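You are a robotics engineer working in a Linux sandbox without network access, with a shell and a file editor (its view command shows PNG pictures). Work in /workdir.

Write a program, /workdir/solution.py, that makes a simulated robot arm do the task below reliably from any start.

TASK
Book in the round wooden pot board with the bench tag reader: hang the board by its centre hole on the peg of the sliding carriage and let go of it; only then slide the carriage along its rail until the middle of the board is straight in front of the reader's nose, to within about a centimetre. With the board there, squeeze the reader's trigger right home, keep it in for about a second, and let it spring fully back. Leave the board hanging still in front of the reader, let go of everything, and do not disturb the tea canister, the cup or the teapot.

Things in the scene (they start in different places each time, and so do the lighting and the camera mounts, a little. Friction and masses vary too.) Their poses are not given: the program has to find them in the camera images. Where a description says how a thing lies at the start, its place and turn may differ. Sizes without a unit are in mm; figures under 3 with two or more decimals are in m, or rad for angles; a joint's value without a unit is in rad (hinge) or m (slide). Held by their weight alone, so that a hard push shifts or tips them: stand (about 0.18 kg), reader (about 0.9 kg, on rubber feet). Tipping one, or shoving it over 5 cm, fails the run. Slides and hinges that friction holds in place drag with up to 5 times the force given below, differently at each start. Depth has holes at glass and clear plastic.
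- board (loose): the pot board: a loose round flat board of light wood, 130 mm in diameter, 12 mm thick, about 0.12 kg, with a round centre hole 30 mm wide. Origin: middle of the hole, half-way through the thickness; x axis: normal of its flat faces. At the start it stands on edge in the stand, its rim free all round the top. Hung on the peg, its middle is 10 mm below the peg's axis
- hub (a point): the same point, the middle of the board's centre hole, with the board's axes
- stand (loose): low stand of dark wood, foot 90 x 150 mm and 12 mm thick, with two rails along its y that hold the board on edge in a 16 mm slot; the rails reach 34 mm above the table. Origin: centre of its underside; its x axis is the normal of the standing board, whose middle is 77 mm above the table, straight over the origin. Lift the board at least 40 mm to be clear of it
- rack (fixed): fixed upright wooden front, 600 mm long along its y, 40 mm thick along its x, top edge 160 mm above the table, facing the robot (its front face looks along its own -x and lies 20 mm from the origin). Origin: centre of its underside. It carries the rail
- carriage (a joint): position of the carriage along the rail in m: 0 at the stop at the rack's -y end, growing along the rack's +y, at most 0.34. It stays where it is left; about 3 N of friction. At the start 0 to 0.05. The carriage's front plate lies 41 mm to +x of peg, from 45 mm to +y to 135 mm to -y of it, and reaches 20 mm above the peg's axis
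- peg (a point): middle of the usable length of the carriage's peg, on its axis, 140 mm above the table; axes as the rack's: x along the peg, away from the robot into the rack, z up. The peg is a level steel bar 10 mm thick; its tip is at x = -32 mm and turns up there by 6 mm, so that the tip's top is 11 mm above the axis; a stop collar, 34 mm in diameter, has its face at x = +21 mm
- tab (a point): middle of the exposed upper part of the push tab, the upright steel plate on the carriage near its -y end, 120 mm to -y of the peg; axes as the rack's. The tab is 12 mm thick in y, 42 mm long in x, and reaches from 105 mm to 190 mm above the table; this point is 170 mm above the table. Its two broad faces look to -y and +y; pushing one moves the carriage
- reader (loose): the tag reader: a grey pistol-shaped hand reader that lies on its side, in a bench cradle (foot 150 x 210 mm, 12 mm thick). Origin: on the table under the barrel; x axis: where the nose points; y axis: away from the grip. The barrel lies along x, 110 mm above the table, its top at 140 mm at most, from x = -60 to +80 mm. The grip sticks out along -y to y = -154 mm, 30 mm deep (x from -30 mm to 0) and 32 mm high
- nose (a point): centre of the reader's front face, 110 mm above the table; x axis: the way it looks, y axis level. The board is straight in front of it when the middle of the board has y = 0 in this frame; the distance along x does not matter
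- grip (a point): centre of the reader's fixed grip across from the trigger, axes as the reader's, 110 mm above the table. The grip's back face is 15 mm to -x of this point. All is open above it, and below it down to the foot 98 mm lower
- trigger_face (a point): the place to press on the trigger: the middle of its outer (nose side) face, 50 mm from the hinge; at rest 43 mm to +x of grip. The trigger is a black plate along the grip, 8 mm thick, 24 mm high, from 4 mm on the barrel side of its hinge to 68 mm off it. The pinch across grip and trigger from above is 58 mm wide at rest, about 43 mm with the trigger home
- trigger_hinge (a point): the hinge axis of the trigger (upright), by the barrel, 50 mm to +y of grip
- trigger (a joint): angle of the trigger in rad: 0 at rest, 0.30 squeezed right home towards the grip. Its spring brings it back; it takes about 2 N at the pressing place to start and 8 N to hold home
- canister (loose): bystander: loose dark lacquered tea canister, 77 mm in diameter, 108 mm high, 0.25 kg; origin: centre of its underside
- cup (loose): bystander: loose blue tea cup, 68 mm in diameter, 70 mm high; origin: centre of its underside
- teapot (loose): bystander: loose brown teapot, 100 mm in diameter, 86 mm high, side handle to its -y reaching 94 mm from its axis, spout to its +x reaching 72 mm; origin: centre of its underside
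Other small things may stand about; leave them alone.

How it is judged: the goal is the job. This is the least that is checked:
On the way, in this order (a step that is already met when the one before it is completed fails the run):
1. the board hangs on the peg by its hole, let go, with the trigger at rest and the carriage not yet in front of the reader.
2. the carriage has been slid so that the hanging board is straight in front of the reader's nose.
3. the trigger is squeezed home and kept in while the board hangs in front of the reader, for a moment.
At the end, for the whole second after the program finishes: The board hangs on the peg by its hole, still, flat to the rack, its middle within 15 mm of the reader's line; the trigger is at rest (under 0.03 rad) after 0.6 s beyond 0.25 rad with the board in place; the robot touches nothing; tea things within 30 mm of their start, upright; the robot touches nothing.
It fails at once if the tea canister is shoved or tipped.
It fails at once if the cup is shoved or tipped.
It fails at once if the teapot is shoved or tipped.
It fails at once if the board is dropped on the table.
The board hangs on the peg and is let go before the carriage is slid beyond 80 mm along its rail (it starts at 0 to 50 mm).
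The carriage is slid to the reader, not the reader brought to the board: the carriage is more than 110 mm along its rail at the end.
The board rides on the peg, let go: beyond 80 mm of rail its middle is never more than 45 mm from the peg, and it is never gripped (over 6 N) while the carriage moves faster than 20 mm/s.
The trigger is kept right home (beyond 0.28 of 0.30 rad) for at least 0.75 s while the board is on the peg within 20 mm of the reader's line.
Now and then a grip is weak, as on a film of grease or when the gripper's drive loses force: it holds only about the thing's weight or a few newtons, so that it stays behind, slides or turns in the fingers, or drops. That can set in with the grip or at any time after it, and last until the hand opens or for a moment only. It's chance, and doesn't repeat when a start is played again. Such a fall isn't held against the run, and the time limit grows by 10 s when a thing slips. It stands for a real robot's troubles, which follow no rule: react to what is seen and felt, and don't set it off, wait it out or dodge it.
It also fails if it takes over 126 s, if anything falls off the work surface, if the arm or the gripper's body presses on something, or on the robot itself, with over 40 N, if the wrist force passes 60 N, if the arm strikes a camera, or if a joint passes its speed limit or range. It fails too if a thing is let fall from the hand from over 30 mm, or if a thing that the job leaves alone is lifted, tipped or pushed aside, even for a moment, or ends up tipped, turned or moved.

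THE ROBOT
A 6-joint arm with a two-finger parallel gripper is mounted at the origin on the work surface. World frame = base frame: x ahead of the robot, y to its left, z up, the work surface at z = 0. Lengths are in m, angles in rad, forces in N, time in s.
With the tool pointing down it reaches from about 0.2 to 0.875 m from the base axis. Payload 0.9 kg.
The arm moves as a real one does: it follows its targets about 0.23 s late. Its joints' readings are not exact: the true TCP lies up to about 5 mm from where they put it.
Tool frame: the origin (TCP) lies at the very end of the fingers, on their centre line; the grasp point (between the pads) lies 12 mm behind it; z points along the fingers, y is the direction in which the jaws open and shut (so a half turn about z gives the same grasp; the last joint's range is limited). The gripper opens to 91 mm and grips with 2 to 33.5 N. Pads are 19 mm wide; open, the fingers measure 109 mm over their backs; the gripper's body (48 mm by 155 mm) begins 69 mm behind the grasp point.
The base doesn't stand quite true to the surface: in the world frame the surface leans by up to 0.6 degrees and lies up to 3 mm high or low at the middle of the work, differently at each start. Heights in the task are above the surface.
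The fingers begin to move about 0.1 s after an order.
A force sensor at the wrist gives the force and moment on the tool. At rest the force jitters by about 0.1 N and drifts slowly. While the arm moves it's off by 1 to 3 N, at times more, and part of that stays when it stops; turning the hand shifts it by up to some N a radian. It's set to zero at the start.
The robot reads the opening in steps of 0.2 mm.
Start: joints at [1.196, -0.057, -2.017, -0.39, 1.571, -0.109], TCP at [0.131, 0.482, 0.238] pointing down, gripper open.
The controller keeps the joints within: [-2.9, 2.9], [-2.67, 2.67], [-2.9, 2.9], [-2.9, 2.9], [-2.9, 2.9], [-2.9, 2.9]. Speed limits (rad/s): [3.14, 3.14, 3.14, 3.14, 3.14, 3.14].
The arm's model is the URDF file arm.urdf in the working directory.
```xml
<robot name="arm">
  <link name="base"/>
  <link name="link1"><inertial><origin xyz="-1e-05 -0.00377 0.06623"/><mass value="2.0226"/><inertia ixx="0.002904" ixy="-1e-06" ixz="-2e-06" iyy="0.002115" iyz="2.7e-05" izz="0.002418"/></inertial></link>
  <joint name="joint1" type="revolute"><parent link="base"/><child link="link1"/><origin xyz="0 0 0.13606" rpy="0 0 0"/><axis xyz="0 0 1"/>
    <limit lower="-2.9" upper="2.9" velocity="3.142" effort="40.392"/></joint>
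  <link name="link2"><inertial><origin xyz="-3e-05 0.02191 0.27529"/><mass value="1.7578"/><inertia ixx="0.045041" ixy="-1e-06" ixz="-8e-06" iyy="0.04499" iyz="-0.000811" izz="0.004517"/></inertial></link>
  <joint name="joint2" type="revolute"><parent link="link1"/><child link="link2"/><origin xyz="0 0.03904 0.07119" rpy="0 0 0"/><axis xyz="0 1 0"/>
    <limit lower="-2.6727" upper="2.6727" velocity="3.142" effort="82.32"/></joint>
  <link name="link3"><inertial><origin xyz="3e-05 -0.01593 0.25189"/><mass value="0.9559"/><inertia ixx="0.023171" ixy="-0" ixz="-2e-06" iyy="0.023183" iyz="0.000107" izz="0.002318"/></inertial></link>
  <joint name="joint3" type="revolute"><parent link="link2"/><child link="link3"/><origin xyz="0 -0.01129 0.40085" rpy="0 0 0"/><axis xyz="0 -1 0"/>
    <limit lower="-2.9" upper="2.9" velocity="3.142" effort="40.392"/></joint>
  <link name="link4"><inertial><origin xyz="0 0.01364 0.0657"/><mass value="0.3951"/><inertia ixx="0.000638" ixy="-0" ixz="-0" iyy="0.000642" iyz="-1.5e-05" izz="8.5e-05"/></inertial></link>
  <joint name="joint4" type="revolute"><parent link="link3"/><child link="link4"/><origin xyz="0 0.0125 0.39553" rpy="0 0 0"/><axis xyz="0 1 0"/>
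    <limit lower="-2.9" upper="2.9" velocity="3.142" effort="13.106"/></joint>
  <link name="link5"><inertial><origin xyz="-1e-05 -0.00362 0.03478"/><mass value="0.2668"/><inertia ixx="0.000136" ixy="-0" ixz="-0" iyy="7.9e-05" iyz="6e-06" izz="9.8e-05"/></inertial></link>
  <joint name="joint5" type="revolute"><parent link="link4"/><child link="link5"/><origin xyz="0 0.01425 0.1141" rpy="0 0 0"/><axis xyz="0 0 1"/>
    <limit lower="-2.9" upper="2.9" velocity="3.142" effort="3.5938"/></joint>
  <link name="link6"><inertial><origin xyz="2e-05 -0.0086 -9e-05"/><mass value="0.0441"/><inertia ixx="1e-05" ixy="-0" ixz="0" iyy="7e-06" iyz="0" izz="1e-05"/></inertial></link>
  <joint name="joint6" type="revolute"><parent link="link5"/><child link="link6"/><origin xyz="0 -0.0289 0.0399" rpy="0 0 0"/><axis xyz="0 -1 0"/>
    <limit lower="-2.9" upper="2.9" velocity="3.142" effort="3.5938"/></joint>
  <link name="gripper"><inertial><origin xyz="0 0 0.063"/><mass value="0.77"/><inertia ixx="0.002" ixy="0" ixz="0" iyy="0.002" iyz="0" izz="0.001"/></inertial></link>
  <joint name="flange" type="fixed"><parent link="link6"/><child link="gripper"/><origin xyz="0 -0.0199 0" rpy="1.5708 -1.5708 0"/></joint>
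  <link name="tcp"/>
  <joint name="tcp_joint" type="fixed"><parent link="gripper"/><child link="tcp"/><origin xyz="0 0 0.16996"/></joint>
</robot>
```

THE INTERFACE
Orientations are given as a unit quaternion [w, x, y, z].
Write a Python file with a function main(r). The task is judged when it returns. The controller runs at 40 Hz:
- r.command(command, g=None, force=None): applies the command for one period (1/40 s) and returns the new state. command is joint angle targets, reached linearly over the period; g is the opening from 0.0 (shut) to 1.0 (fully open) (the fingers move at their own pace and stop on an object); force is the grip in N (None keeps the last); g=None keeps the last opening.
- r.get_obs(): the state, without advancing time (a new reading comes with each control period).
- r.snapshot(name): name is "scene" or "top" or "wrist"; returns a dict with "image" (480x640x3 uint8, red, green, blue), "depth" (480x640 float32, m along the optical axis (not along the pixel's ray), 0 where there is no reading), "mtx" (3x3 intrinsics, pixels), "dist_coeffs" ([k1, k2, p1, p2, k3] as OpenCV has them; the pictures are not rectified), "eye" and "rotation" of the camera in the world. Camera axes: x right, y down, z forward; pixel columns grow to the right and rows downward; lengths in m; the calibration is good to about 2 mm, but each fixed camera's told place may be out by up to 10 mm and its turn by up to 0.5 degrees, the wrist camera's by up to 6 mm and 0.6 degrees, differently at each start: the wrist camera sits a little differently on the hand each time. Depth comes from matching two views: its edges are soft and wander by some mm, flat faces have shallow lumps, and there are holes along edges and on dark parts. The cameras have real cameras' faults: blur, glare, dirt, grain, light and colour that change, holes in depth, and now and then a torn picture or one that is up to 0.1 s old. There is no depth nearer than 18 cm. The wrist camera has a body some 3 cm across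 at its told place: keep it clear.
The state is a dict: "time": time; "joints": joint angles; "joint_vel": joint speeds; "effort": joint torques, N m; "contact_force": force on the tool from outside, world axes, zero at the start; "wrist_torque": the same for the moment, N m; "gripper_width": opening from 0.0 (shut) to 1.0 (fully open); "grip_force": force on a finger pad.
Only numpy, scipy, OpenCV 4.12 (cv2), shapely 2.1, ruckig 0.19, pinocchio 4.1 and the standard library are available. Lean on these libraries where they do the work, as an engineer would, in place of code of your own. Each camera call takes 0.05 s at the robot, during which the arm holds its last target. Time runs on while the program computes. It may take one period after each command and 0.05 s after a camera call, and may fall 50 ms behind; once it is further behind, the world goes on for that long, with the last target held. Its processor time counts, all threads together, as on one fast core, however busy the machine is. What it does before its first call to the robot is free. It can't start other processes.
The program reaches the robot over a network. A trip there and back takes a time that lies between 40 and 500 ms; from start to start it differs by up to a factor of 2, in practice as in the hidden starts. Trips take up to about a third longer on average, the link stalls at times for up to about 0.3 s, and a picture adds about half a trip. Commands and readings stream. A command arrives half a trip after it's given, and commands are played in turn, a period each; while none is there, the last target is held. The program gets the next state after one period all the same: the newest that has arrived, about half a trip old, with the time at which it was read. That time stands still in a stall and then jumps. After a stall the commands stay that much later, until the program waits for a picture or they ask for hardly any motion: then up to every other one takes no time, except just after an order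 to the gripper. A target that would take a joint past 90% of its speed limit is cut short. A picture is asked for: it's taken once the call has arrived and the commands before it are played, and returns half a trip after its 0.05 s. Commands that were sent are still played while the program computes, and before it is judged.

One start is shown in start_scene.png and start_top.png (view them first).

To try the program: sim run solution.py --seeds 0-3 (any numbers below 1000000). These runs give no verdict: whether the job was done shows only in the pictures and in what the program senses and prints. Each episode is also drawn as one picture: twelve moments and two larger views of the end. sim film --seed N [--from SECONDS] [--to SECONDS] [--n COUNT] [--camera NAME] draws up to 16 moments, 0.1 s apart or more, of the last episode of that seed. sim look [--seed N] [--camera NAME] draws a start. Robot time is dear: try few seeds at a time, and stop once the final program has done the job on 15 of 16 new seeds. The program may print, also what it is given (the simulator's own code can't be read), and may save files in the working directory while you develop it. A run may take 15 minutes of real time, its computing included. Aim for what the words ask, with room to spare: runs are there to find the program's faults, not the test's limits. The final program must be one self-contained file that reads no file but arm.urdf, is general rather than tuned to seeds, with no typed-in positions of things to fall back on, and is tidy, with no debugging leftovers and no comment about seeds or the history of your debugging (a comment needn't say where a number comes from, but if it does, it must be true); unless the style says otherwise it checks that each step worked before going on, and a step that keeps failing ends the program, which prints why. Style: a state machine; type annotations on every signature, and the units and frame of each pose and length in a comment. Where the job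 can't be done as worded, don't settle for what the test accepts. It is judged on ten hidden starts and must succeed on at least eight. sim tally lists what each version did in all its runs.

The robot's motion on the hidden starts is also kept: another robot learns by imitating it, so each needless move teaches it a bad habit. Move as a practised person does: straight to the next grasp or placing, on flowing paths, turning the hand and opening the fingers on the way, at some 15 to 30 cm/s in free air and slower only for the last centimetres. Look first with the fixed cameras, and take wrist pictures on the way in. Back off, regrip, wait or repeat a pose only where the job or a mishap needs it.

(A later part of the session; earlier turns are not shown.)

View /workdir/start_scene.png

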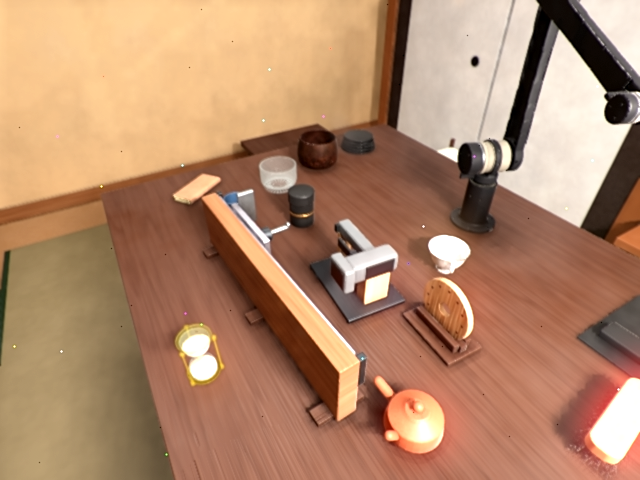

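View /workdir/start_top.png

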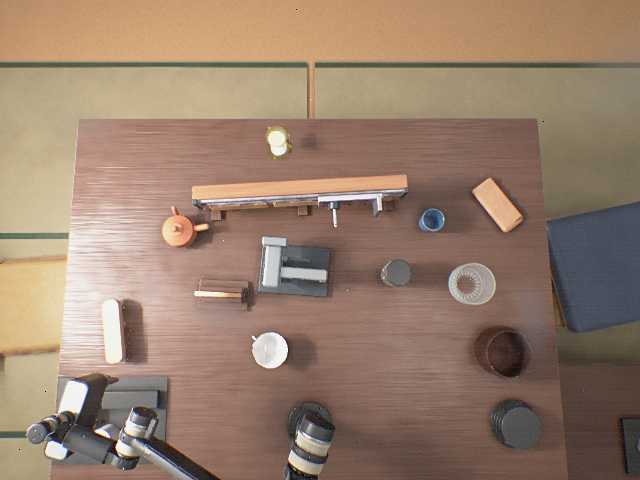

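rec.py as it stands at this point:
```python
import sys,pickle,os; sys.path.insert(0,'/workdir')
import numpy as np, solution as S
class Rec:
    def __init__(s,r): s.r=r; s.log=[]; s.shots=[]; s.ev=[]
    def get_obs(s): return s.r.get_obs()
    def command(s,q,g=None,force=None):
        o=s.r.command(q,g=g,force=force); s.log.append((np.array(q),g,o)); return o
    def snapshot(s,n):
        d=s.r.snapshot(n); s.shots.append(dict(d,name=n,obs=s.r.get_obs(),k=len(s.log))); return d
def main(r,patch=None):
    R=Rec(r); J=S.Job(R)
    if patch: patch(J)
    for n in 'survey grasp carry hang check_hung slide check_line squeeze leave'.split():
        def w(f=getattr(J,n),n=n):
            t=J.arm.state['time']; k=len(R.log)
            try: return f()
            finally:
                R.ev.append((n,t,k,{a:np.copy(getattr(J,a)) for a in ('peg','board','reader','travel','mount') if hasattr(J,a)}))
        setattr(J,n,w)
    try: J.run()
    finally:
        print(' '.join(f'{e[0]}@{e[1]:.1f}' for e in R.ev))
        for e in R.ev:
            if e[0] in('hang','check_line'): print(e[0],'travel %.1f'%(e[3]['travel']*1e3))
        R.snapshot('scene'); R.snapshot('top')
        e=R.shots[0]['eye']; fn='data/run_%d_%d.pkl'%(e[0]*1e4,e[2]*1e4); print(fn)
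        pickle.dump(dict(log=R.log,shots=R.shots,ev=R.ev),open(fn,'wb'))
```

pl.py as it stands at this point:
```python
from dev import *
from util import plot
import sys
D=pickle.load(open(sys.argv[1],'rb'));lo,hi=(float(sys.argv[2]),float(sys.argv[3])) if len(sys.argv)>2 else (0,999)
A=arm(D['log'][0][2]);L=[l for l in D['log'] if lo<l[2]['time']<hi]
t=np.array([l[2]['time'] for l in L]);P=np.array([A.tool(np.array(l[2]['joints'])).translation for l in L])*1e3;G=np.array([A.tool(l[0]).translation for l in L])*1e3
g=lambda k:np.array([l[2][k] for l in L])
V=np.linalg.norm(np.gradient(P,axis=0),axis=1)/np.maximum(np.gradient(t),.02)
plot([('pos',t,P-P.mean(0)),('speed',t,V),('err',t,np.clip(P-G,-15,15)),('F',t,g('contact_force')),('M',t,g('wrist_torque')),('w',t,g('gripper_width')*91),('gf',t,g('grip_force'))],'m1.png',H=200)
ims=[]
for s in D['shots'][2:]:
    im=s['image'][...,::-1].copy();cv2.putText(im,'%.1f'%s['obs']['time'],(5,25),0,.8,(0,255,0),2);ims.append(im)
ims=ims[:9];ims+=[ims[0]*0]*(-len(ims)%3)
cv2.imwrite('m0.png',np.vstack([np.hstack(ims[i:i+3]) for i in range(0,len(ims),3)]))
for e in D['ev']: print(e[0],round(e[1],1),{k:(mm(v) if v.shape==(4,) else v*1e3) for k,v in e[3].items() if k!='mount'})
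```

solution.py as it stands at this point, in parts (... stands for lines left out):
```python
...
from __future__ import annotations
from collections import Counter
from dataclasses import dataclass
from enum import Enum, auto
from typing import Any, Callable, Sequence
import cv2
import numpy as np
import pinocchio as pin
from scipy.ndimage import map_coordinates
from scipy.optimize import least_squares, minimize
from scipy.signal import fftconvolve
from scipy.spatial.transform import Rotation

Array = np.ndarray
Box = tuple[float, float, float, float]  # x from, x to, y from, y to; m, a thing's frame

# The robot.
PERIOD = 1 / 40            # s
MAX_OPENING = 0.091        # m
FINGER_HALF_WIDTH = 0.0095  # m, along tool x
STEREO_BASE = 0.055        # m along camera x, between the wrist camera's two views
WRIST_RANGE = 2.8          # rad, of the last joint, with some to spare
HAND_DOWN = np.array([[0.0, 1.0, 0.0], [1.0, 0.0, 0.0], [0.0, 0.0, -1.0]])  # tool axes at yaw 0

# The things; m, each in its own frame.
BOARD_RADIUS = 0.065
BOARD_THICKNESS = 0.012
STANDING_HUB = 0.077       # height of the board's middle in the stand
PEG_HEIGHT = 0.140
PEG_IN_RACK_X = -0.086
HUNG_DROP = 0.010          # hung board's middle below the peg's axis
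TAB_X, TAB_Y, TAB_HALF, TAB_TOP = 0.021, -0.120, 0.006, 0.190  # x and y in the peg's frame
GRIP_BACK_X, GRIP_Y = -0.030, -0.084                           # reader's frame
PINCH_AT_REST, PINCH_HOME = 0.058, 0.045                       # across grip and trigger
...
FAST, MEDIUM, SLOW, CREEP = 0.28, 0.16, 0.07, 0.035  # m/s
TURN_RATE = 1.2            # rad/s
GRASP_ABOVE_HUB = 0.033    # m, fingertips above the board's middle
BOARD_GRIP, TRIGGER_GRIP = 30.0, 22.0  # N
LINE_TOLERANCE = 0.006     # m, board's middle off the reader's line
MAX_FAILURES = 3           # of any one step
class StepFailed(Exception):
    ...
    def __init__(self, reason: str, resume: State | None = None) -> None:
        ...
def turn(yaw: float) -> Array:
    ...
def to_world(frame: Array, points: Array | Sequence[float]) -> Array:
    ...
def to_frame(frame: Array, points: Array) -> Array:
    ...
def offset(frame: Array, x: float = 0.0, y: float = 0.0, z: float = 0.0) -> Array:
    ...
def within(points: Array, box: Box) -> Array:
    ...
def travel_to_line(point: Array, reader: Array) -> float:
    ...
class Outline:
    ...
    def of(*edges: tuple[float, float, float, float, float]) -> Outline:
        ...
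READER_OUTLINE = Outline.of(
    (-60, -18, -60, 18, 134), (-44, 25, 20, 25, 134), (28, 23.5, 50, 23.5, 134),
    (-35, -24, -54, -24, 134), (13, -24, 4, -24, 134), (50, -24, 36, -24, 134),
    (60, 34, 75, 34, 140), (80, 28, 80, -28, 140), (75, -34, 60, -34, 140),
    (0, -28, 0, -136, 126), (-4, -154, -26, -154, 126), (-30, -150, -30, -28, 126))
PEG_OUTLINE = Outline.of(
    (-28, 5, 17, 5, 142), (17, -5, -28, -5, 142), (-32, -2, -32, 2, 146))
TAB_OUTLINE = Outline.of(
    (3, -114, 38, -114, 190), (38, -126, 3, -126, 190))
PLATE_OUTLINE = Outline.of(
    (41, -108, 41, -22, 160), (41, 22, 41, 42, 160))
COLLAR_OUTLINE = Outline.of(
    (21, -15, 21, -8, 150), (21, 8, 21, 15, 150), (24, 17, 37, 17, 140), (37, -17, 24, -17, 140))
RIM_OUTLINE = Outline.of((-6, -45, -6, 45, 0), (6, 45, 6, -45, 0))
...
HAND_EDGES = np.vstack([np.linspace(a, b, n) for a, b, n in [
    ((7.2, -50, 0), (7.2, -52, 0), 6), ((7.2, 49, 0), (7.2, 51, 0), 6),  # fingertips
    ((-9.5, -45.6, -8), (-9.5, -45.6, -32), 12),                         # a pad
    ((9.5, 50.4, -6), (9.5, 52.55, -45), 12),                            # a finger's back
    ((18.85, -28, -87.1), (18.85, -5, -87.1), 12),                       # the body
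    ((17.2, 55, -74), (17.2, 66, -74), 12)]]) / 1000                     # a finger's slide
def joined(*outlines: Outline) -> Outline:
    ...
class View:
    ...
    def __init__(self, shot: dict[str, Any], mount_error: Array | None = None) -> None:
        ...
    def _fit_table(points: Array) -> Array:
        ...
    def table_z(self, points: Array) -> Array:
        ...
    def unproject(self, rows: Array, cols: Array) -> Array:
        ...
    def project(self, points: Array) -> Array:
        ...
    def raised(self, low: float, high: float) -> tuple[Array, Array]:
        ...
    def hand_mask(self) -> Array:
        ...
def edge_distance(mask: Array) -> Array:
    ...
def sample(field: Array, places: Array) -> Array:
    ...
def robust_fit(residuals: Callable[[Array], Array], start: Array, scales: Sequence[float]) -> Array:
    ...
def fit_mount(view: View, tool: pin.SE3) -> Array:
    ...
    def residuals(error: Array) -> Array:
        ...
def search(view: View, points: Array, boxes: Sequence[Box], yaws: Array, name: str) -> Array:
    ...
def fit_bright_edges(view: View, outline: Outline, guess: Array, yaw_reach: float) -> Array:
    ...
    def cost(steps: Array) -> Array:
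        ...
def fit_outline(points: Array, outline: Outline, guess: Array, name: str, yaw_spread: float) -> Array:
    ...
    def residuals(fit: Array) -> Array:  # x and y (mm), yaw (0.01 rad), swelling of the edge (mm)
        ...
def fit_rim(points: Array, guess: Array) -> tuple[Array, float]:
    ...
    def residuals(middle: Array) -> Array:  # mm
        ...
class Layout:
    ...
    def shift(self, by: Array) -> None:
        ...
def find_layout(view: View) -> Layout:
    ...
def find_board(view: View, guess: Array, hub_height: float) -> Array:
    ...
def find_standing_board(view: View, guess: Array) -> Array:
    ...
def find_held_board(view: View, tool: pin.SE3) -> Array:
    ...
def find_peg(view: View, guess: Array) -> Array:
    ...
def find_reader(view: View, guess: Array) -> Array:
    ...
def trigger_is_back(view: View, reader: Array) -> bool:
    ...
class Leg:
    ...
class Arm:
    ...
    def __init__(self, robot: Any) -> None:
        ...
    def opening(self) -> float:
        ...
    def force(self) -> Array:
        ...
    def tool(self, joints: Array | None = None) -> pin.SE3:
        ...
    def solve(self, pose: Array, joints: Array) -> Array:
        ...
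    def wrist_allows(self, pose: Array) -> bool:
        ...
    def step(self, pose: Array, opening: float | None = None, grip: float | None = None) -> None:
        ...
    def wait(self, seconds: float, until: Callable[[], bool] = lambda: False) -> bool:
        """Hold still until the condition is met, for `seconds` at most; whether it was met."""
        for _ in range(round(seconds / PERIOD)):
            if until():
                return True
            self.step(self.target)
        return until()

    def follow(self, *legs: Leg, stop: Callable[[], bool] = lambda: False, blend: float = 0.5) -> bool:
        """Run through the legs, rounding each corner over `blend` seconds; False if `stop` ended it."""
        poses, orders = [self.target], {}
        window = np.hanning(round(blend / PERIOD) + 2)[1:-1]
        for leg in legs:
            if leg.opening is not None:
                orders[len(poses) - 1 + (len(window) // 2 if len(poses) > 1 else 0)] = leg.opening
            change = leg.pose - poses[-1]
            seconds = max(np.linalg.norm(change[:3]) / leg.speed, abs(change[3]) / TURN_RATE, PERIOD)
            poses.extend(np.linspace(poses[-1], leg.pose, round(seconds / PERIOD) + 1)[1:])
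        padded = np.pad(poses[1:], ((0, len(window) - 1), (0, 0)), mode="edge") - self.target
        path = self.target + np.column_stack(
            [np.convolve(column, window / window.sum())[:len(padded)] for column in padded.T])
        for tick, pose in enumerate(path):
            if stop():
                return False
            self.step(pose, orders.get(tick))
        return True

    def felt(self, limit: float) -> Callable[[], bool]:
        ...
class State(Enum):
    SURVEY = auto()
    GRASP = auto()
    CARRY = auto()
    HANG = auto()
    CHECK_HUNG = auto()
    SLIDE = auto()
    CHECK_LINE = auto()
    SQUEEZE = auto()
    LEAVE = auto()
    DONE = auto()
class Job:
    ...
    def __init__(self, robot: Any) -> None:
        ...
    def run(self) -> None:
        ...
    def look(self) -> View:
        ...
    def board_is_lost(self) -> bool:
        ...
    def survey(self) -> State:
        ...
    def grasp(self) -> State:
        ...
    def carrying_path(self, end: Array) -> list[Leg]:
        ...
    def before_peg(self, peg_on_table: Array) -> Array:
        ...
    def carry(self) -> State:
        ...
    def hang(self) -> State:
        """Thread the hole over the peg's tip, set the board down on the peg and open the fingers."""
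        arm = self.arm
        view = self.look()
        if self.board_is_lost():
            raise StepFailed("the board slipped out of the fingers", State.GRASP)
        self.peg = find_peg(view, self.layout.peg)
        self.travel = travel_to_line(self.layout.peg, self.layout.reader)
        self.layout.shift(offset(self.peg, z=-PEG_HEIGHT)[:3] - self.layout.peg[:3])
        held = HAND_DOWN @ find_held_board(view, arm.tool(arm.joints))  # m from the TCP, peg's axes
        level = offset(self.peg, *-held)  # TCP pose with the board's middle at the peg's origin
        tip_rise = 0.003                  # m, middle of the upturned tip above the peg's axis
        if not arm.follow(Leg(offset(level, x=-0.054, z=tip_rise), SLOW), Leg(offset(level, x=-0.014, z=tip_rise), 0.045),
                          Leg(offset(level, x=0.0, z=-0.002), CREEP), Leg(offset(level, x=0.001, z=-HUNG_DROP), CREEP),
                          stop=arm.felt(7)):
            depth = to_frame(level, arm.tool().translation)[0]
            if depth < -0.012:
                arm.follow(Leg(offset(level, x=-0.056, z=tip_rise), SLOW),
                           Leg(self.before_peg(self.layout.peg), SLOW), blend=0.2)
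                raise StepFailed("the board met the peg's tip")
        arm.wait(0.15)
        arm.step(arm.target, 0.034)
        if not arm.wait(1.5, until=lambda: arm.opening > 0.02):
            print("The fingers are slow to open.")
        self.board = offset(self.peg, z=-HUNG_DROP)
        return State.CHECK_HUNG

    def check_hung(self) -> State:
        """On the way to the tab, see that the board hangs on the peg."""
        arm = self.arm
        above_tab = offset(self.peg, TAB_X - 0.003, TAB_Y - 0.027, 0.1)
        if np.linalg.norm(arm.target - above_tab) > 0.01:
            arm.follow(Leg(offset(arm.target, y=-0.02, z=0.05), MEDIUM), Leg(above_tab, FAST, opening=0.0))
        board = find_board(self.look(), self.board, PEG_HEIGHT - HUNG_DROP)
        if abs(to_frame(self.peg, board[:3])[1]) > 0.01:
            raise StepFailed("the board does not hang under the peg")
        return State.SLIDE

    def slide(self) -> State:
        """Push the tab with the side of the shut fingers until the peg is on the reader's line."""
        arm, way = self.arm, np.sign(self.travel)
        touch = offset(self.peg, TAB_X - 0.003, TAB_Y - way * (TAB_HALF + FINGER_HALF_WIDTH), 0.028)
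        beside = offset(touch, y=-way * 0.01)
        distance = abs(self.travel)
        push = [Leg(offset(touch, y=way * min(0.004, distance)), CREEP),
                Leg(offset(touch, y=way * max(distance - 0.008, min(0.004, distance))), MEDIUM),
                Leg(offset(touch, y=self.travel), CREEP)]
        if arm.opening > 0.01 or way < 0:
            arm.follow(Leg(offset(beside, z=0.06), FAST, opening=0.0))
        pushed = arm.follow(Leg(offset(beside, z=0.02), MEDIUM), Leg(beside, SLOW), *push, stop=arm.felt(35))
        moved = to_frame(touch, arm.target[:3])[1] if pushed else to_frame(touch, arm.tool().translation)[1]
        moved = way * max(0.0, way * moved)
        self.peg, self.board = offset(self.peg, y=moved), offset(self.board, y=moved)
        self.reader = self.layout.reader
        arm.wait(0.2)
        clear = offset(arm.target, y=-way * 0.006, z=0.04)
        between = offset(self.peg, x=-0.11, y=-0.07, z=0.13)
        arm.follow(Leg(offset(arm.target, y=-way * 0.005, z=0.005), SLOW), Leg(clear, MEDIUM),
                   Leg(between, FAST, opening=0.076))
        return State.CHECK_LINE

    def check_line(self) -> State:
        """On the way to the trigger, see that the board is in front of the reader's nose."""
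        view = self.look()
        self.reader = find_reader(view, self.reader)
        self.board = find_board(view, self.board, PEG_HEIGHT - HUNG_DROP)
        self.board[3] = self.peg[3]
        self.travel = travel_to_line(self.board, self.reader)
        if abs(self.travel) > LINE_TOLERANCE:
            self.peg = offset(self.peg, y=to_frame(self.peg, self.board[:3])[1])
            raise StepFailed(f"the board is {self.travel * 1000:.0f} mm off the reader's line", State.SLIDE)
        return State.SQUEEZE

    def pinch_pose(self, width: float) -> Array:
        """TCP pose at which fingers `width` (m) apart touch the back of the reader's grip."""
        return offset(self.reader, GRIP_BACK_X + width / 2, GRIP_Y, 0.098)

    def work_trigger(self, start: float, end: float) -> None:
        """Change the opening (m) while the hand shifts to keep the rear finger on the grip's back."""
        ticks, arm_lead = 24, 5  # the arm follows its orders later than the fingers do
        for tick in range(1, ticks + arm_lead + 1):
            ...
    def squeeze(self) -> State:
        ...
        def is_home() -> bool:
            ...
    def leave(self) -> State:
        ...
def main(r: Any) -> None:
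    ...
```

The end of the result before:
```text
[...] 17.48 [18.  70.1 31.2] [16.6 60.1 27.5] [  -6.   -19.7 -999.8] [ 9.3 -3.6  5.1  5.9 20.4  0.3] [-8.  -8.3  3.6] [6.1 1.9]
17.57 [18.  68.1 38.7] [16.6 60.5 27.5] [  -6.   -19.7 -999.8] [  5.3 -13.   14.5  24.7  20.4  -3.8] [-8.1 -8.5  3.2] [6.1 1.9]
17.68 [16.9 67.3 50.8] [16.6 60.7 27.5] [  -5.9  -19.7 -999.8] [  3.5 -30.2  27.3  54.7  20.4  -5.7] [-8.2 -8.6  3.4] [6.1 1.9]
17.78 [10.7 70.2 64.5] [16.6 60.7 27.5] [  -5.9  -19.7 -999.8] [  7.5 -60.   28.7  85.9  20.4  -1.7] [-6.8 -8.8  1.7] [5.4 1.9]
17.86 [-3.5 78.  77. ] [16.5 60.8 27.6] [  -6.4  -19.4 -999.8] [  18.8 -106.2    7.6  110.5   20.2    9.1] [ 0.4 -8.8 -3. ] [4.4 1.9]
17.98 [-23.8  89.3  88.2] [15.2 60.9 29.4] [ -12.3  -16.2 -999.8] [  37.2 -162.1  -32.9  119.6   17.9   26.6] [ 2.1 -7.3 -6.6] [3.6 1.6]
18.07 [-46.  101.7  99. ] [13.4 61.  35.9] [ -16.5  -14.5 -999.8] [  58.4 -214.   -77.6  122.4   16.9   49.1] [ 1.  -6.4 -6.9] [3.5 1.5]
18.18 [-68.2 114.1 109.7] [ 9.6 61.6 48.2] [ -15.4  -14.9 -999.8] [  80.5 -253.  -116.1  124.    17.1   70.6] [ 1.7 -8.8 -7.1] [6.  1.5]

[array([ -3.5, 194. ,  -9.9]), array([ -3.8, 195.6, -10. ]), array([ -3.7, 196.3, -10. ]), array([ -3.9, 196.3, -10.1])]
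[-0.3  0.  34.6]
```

```bash
cd /workdir; cat > ed.py <<'E'
s=open('solution.py').read()
def rep(a,b):
    global s
    assert s.count(a)==1,(a,s.count(a)); s=s.replace(a,b)
def between(a,b,new):
    global s
    i=s.index(a);j=s.index(b,i); s=s[:i]+new+s[j:]
def save(): open('solution.py','w').write(s)
E
python3 - <<'E'
from ed import *
rep("FINGER_HALF_WIDTH = 0.0095  # m, along tool x\n","FINGER_HALF_WIDTH = 0.008  # m along tool x, near the tips\nARM_GIVE = 0.00105         # m/N, how far the hand yields to a sideways push\n")
between("    def follow(self","    def felt(",'''    def plan(self, legs: Sequence[Leg], blend: float = 0.5) -> list[tuple[Array, float | None]]:
        """TCP pose and opening (m) for each period, with each corner rounded over `blend` seconds."""
        poses, orders = [self.target], {}
        window = np.hanning(round(blend / PERIOD) + 2)[1:-1]
        for leg in legs:
            if leg.opening is not None:
                orders[len(poses) - 1 + (len(window) // 2 if len(poses) > 1 else 0)] = leg.opening
            change = leg.pose - poses[-1]
            seconds = max(np.linalg.norm(change[:3]) / leg.speed, abs(change[3]) / TURN_RATE, PERIOD)
            poses.extend(np.linspace(poses[-1], leg.pose, round(seconds / PERIOD) + 1)[1:])
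        padded = np.pad(poses[1:], ((0, len(window) - 1), (0, 0)), mode="edge") - self.target
        path = self.target + np.column_stack(
            [np.convolve(column, window / window.sum())[:len(padded)] for column in padded.T])
        return [(pose, orders.get(tick)) for tick, pose in enumerate(path)]

    def follow(self, *legs: Leg, stop: Callable[[], bool] = lambda: False, blend: float = 0.5) -> bool:
        """Run through the legs in one flowing move; False if `stop` ended it early."""
        for pose, opening in self.plan(legs, blend):
            if stop():
                return False
            self.step(pose, opening)
        return True

    def settle(self) -> None:
        """Hold still until the readings show the arm at rest."""
        self.wait(0.35)
        self.wait(0.8, until=lambda: bool(np.abs(self.state["joint_vel"]).max() < 0.025))

''')
between("    def slide(self)","    def check_line(",'''    def slide(self) -> State:
        """Push the tab with the side of the shut fingers until the peg is on the reader's line."""
        arm, way, distance = self.arm, np.sign(self.travel), abs(self.travel)
        touch = offset(self.peg, TAB_X - 0.003, TAB_Y - way * (TAB_HALF + FINGER_HALF_WIDTH), 0.028)
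        along = way * turn(touch[3])[:, 1]  # unit vector of the push, world

        def pushed(by: float, up: float = 0.0) -> Array:
            """TCP pose `by` (m) past first touch, and `up` (m) higher."""
            return offset(touch, y=way * by, z=up)

        def done() -> float:
            """How far (m) the joints' readings put the fingers past first touch."""
            return float((arm.tool().translation - touch[:3]) @ along)

        legs = [Leg(pushed(-0.012, 0.02), MEDIUM), Leg(pushed(-0.012), SLOW), Leg(pushed(0.003), CREEP),
                Leg(pushed(max(distance - 0.006, 0.003)), MEDIUM), Leg(pushed(distance), CREEP)]
        if np.linalg.norm(arm.target[:2] - touch[:2]) > 0.03:
            legs.insert(0, Leg(pushed(-0.012, 0.08), FAST, opening=0.0))
        idle, give = arm.force, 0.0  # give: m that the target leads by, as the arm yields to the drag
        jammed = arm.felt(30)
        for pose, opening in arm.plan(legs):
            if jammed():
                break
            give += 0.06 * (ARM_GIVE * max(0.0, (idle - arm.force) @ along - 1.0) - give)
            arm.step(offset(pose, y=way * give), opening)
        for _ in range(4):
            arm.settle()
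            if jammed() or distance - done() < 0.003:
                break
            arm.follow(Leg(offset(arm.target, y=way * min(distance - done(), 0.012)), CREEP), blend=0.3)

        moved = max(0.0, done())
        self.peg, self.board = offset(self.peg, y=way * moved), offset(self.board, y=way * moved)
        arm.follow(Leg(pushed(moved - 0.009), SLOW), Leg(pushed(moved - 0.011, 0.05), MEDIUM),
                   Leg(offset(self.peg, x=-0.11, y=-0.07, z=0.13), FAST, opening=0.076))
        return State.CHECK_LINE

''')
rep("self.board = offset(self.peg, z=-HUNG_DROP)","self.board, self.reader = offset(self.peg, z=-HUNG_DROP), self.layout.reader")
rep("z=-HUNG_DROP), CREEP)","z=-HUNG_DROP - 0.0015), CREEP)")
rep("TAB_Y - 0.027","TAB_Y - 0.026")
save()
E
sim run rec.py --seeds 0-1;python3 pl.py data/run_3425_12693.pkl 9 40
```

View /workdir/m1.png

View /workdir/m0.png

```text
seed 0: ran (28.29 s, 0.28 s of it while the program computed)
  peaks (forces smoothed over 0.04 s; joint_speed as a share of its limit): {'wrist_N': 12.85, 'joint_speed': 0.26}
  printed:
    The board is -0.9 mm off the reader's line.
    Booked in after 26.0 s.
    survey@0.0 grasp@0.0 carry@5.6 hang@8.6 check_hung@12.3 slide@14.2 check_line@19.2 squeeze@19.9 leave@24.0
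    hang travel 207.4
    check_line travel 1.0
    data/run_3546_12527.pkl
seed 1: ran (29.21 s, 0.19 s of it while the program computed)
  peaks (forces smoothed over 0.04 s; joint_speed as a share of its limit): {'wrist_N': 17.05, 'joint_speed': 0.39}
  printed:
    The board is 0.1 mm off the reader's line.
    Booked in after 26.9 s.
    survey@0.0 grasp@0.0 carry@7.2 hang@9.2 check_hung@12.9 slide@14.9 check_line@20.0 squeeze@20.7 leave@24.9
    hang travel 218.9
    check_line travel 3.8
    data/run_3425_12693.pkl
seed 0 drawn, picture: /workdir/pics/film_16_0.png
seed 1 drawn, picture: /workdir/pics/film_16_1.png
2 run
survey 0.0 {'travel': np.float64(0.0)}
grasp 0.0 {'travel': np.float64(0.0)}
carry 7.2 {'travel': np.float64(0.0)}
hang 9.2 {'peg': array([627.9, -68.4, 144.3,   3.1]), 'board': array([627.9, -68.4, 134.3,   3.1]), 'reader': array([438.5, 153. ,   8. ,  -0.9]), 'travel': np.float64(218.8591562116038)}
check_hung 12.9 {'peg': array([627.9, -68.4, 144.3,   3.1]), 'board': array([627.9, -68.4, 134.3,   3.1]), 'reader': array([438.5, 153. ,   8. ,  -0.9]), 'travel': np.float64(218.8591562116038)}
slide 14.9 {'peg': array([616.3, 147.3, 144.3,   3.1]), 'board': array([616.3, 147.3, 134.3,   3.1]), 'reader': array([438.5, 153. ,   8. ,  -0.9]), 'travel': np.float64(218.8591562116038)}
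check_line 20.0 {'peg': array([616.3, 147.3, 144.3,   3.1]), 'board': array([614.4, 148.4, 133.5,   3.1]), 'reader': array([441.4, 159.6,   4.8,  -2.5]), 'travel': np.float64(3.78567956915342)}
squeeze 20.7 {'peg': array([616.3, 147.3, 144.3,   3.1]), 'board': array([614.4, 148.4, 133.5,   3.1]), 'reader': array([441.4, 159.6,   4.8,  -2.5]), 'travel': np.float64(3.78567956915342)}
leave 24.9 {'peg': array([616.3, 147.3, 144.3,   3.1]), 'board': array([614.4, 148.4, 133.5,   3.1]), 'reader': array([442.9, 158.7,   5.2,  -3.4]), 'travel': np.float64(3.78567956915342)}
```

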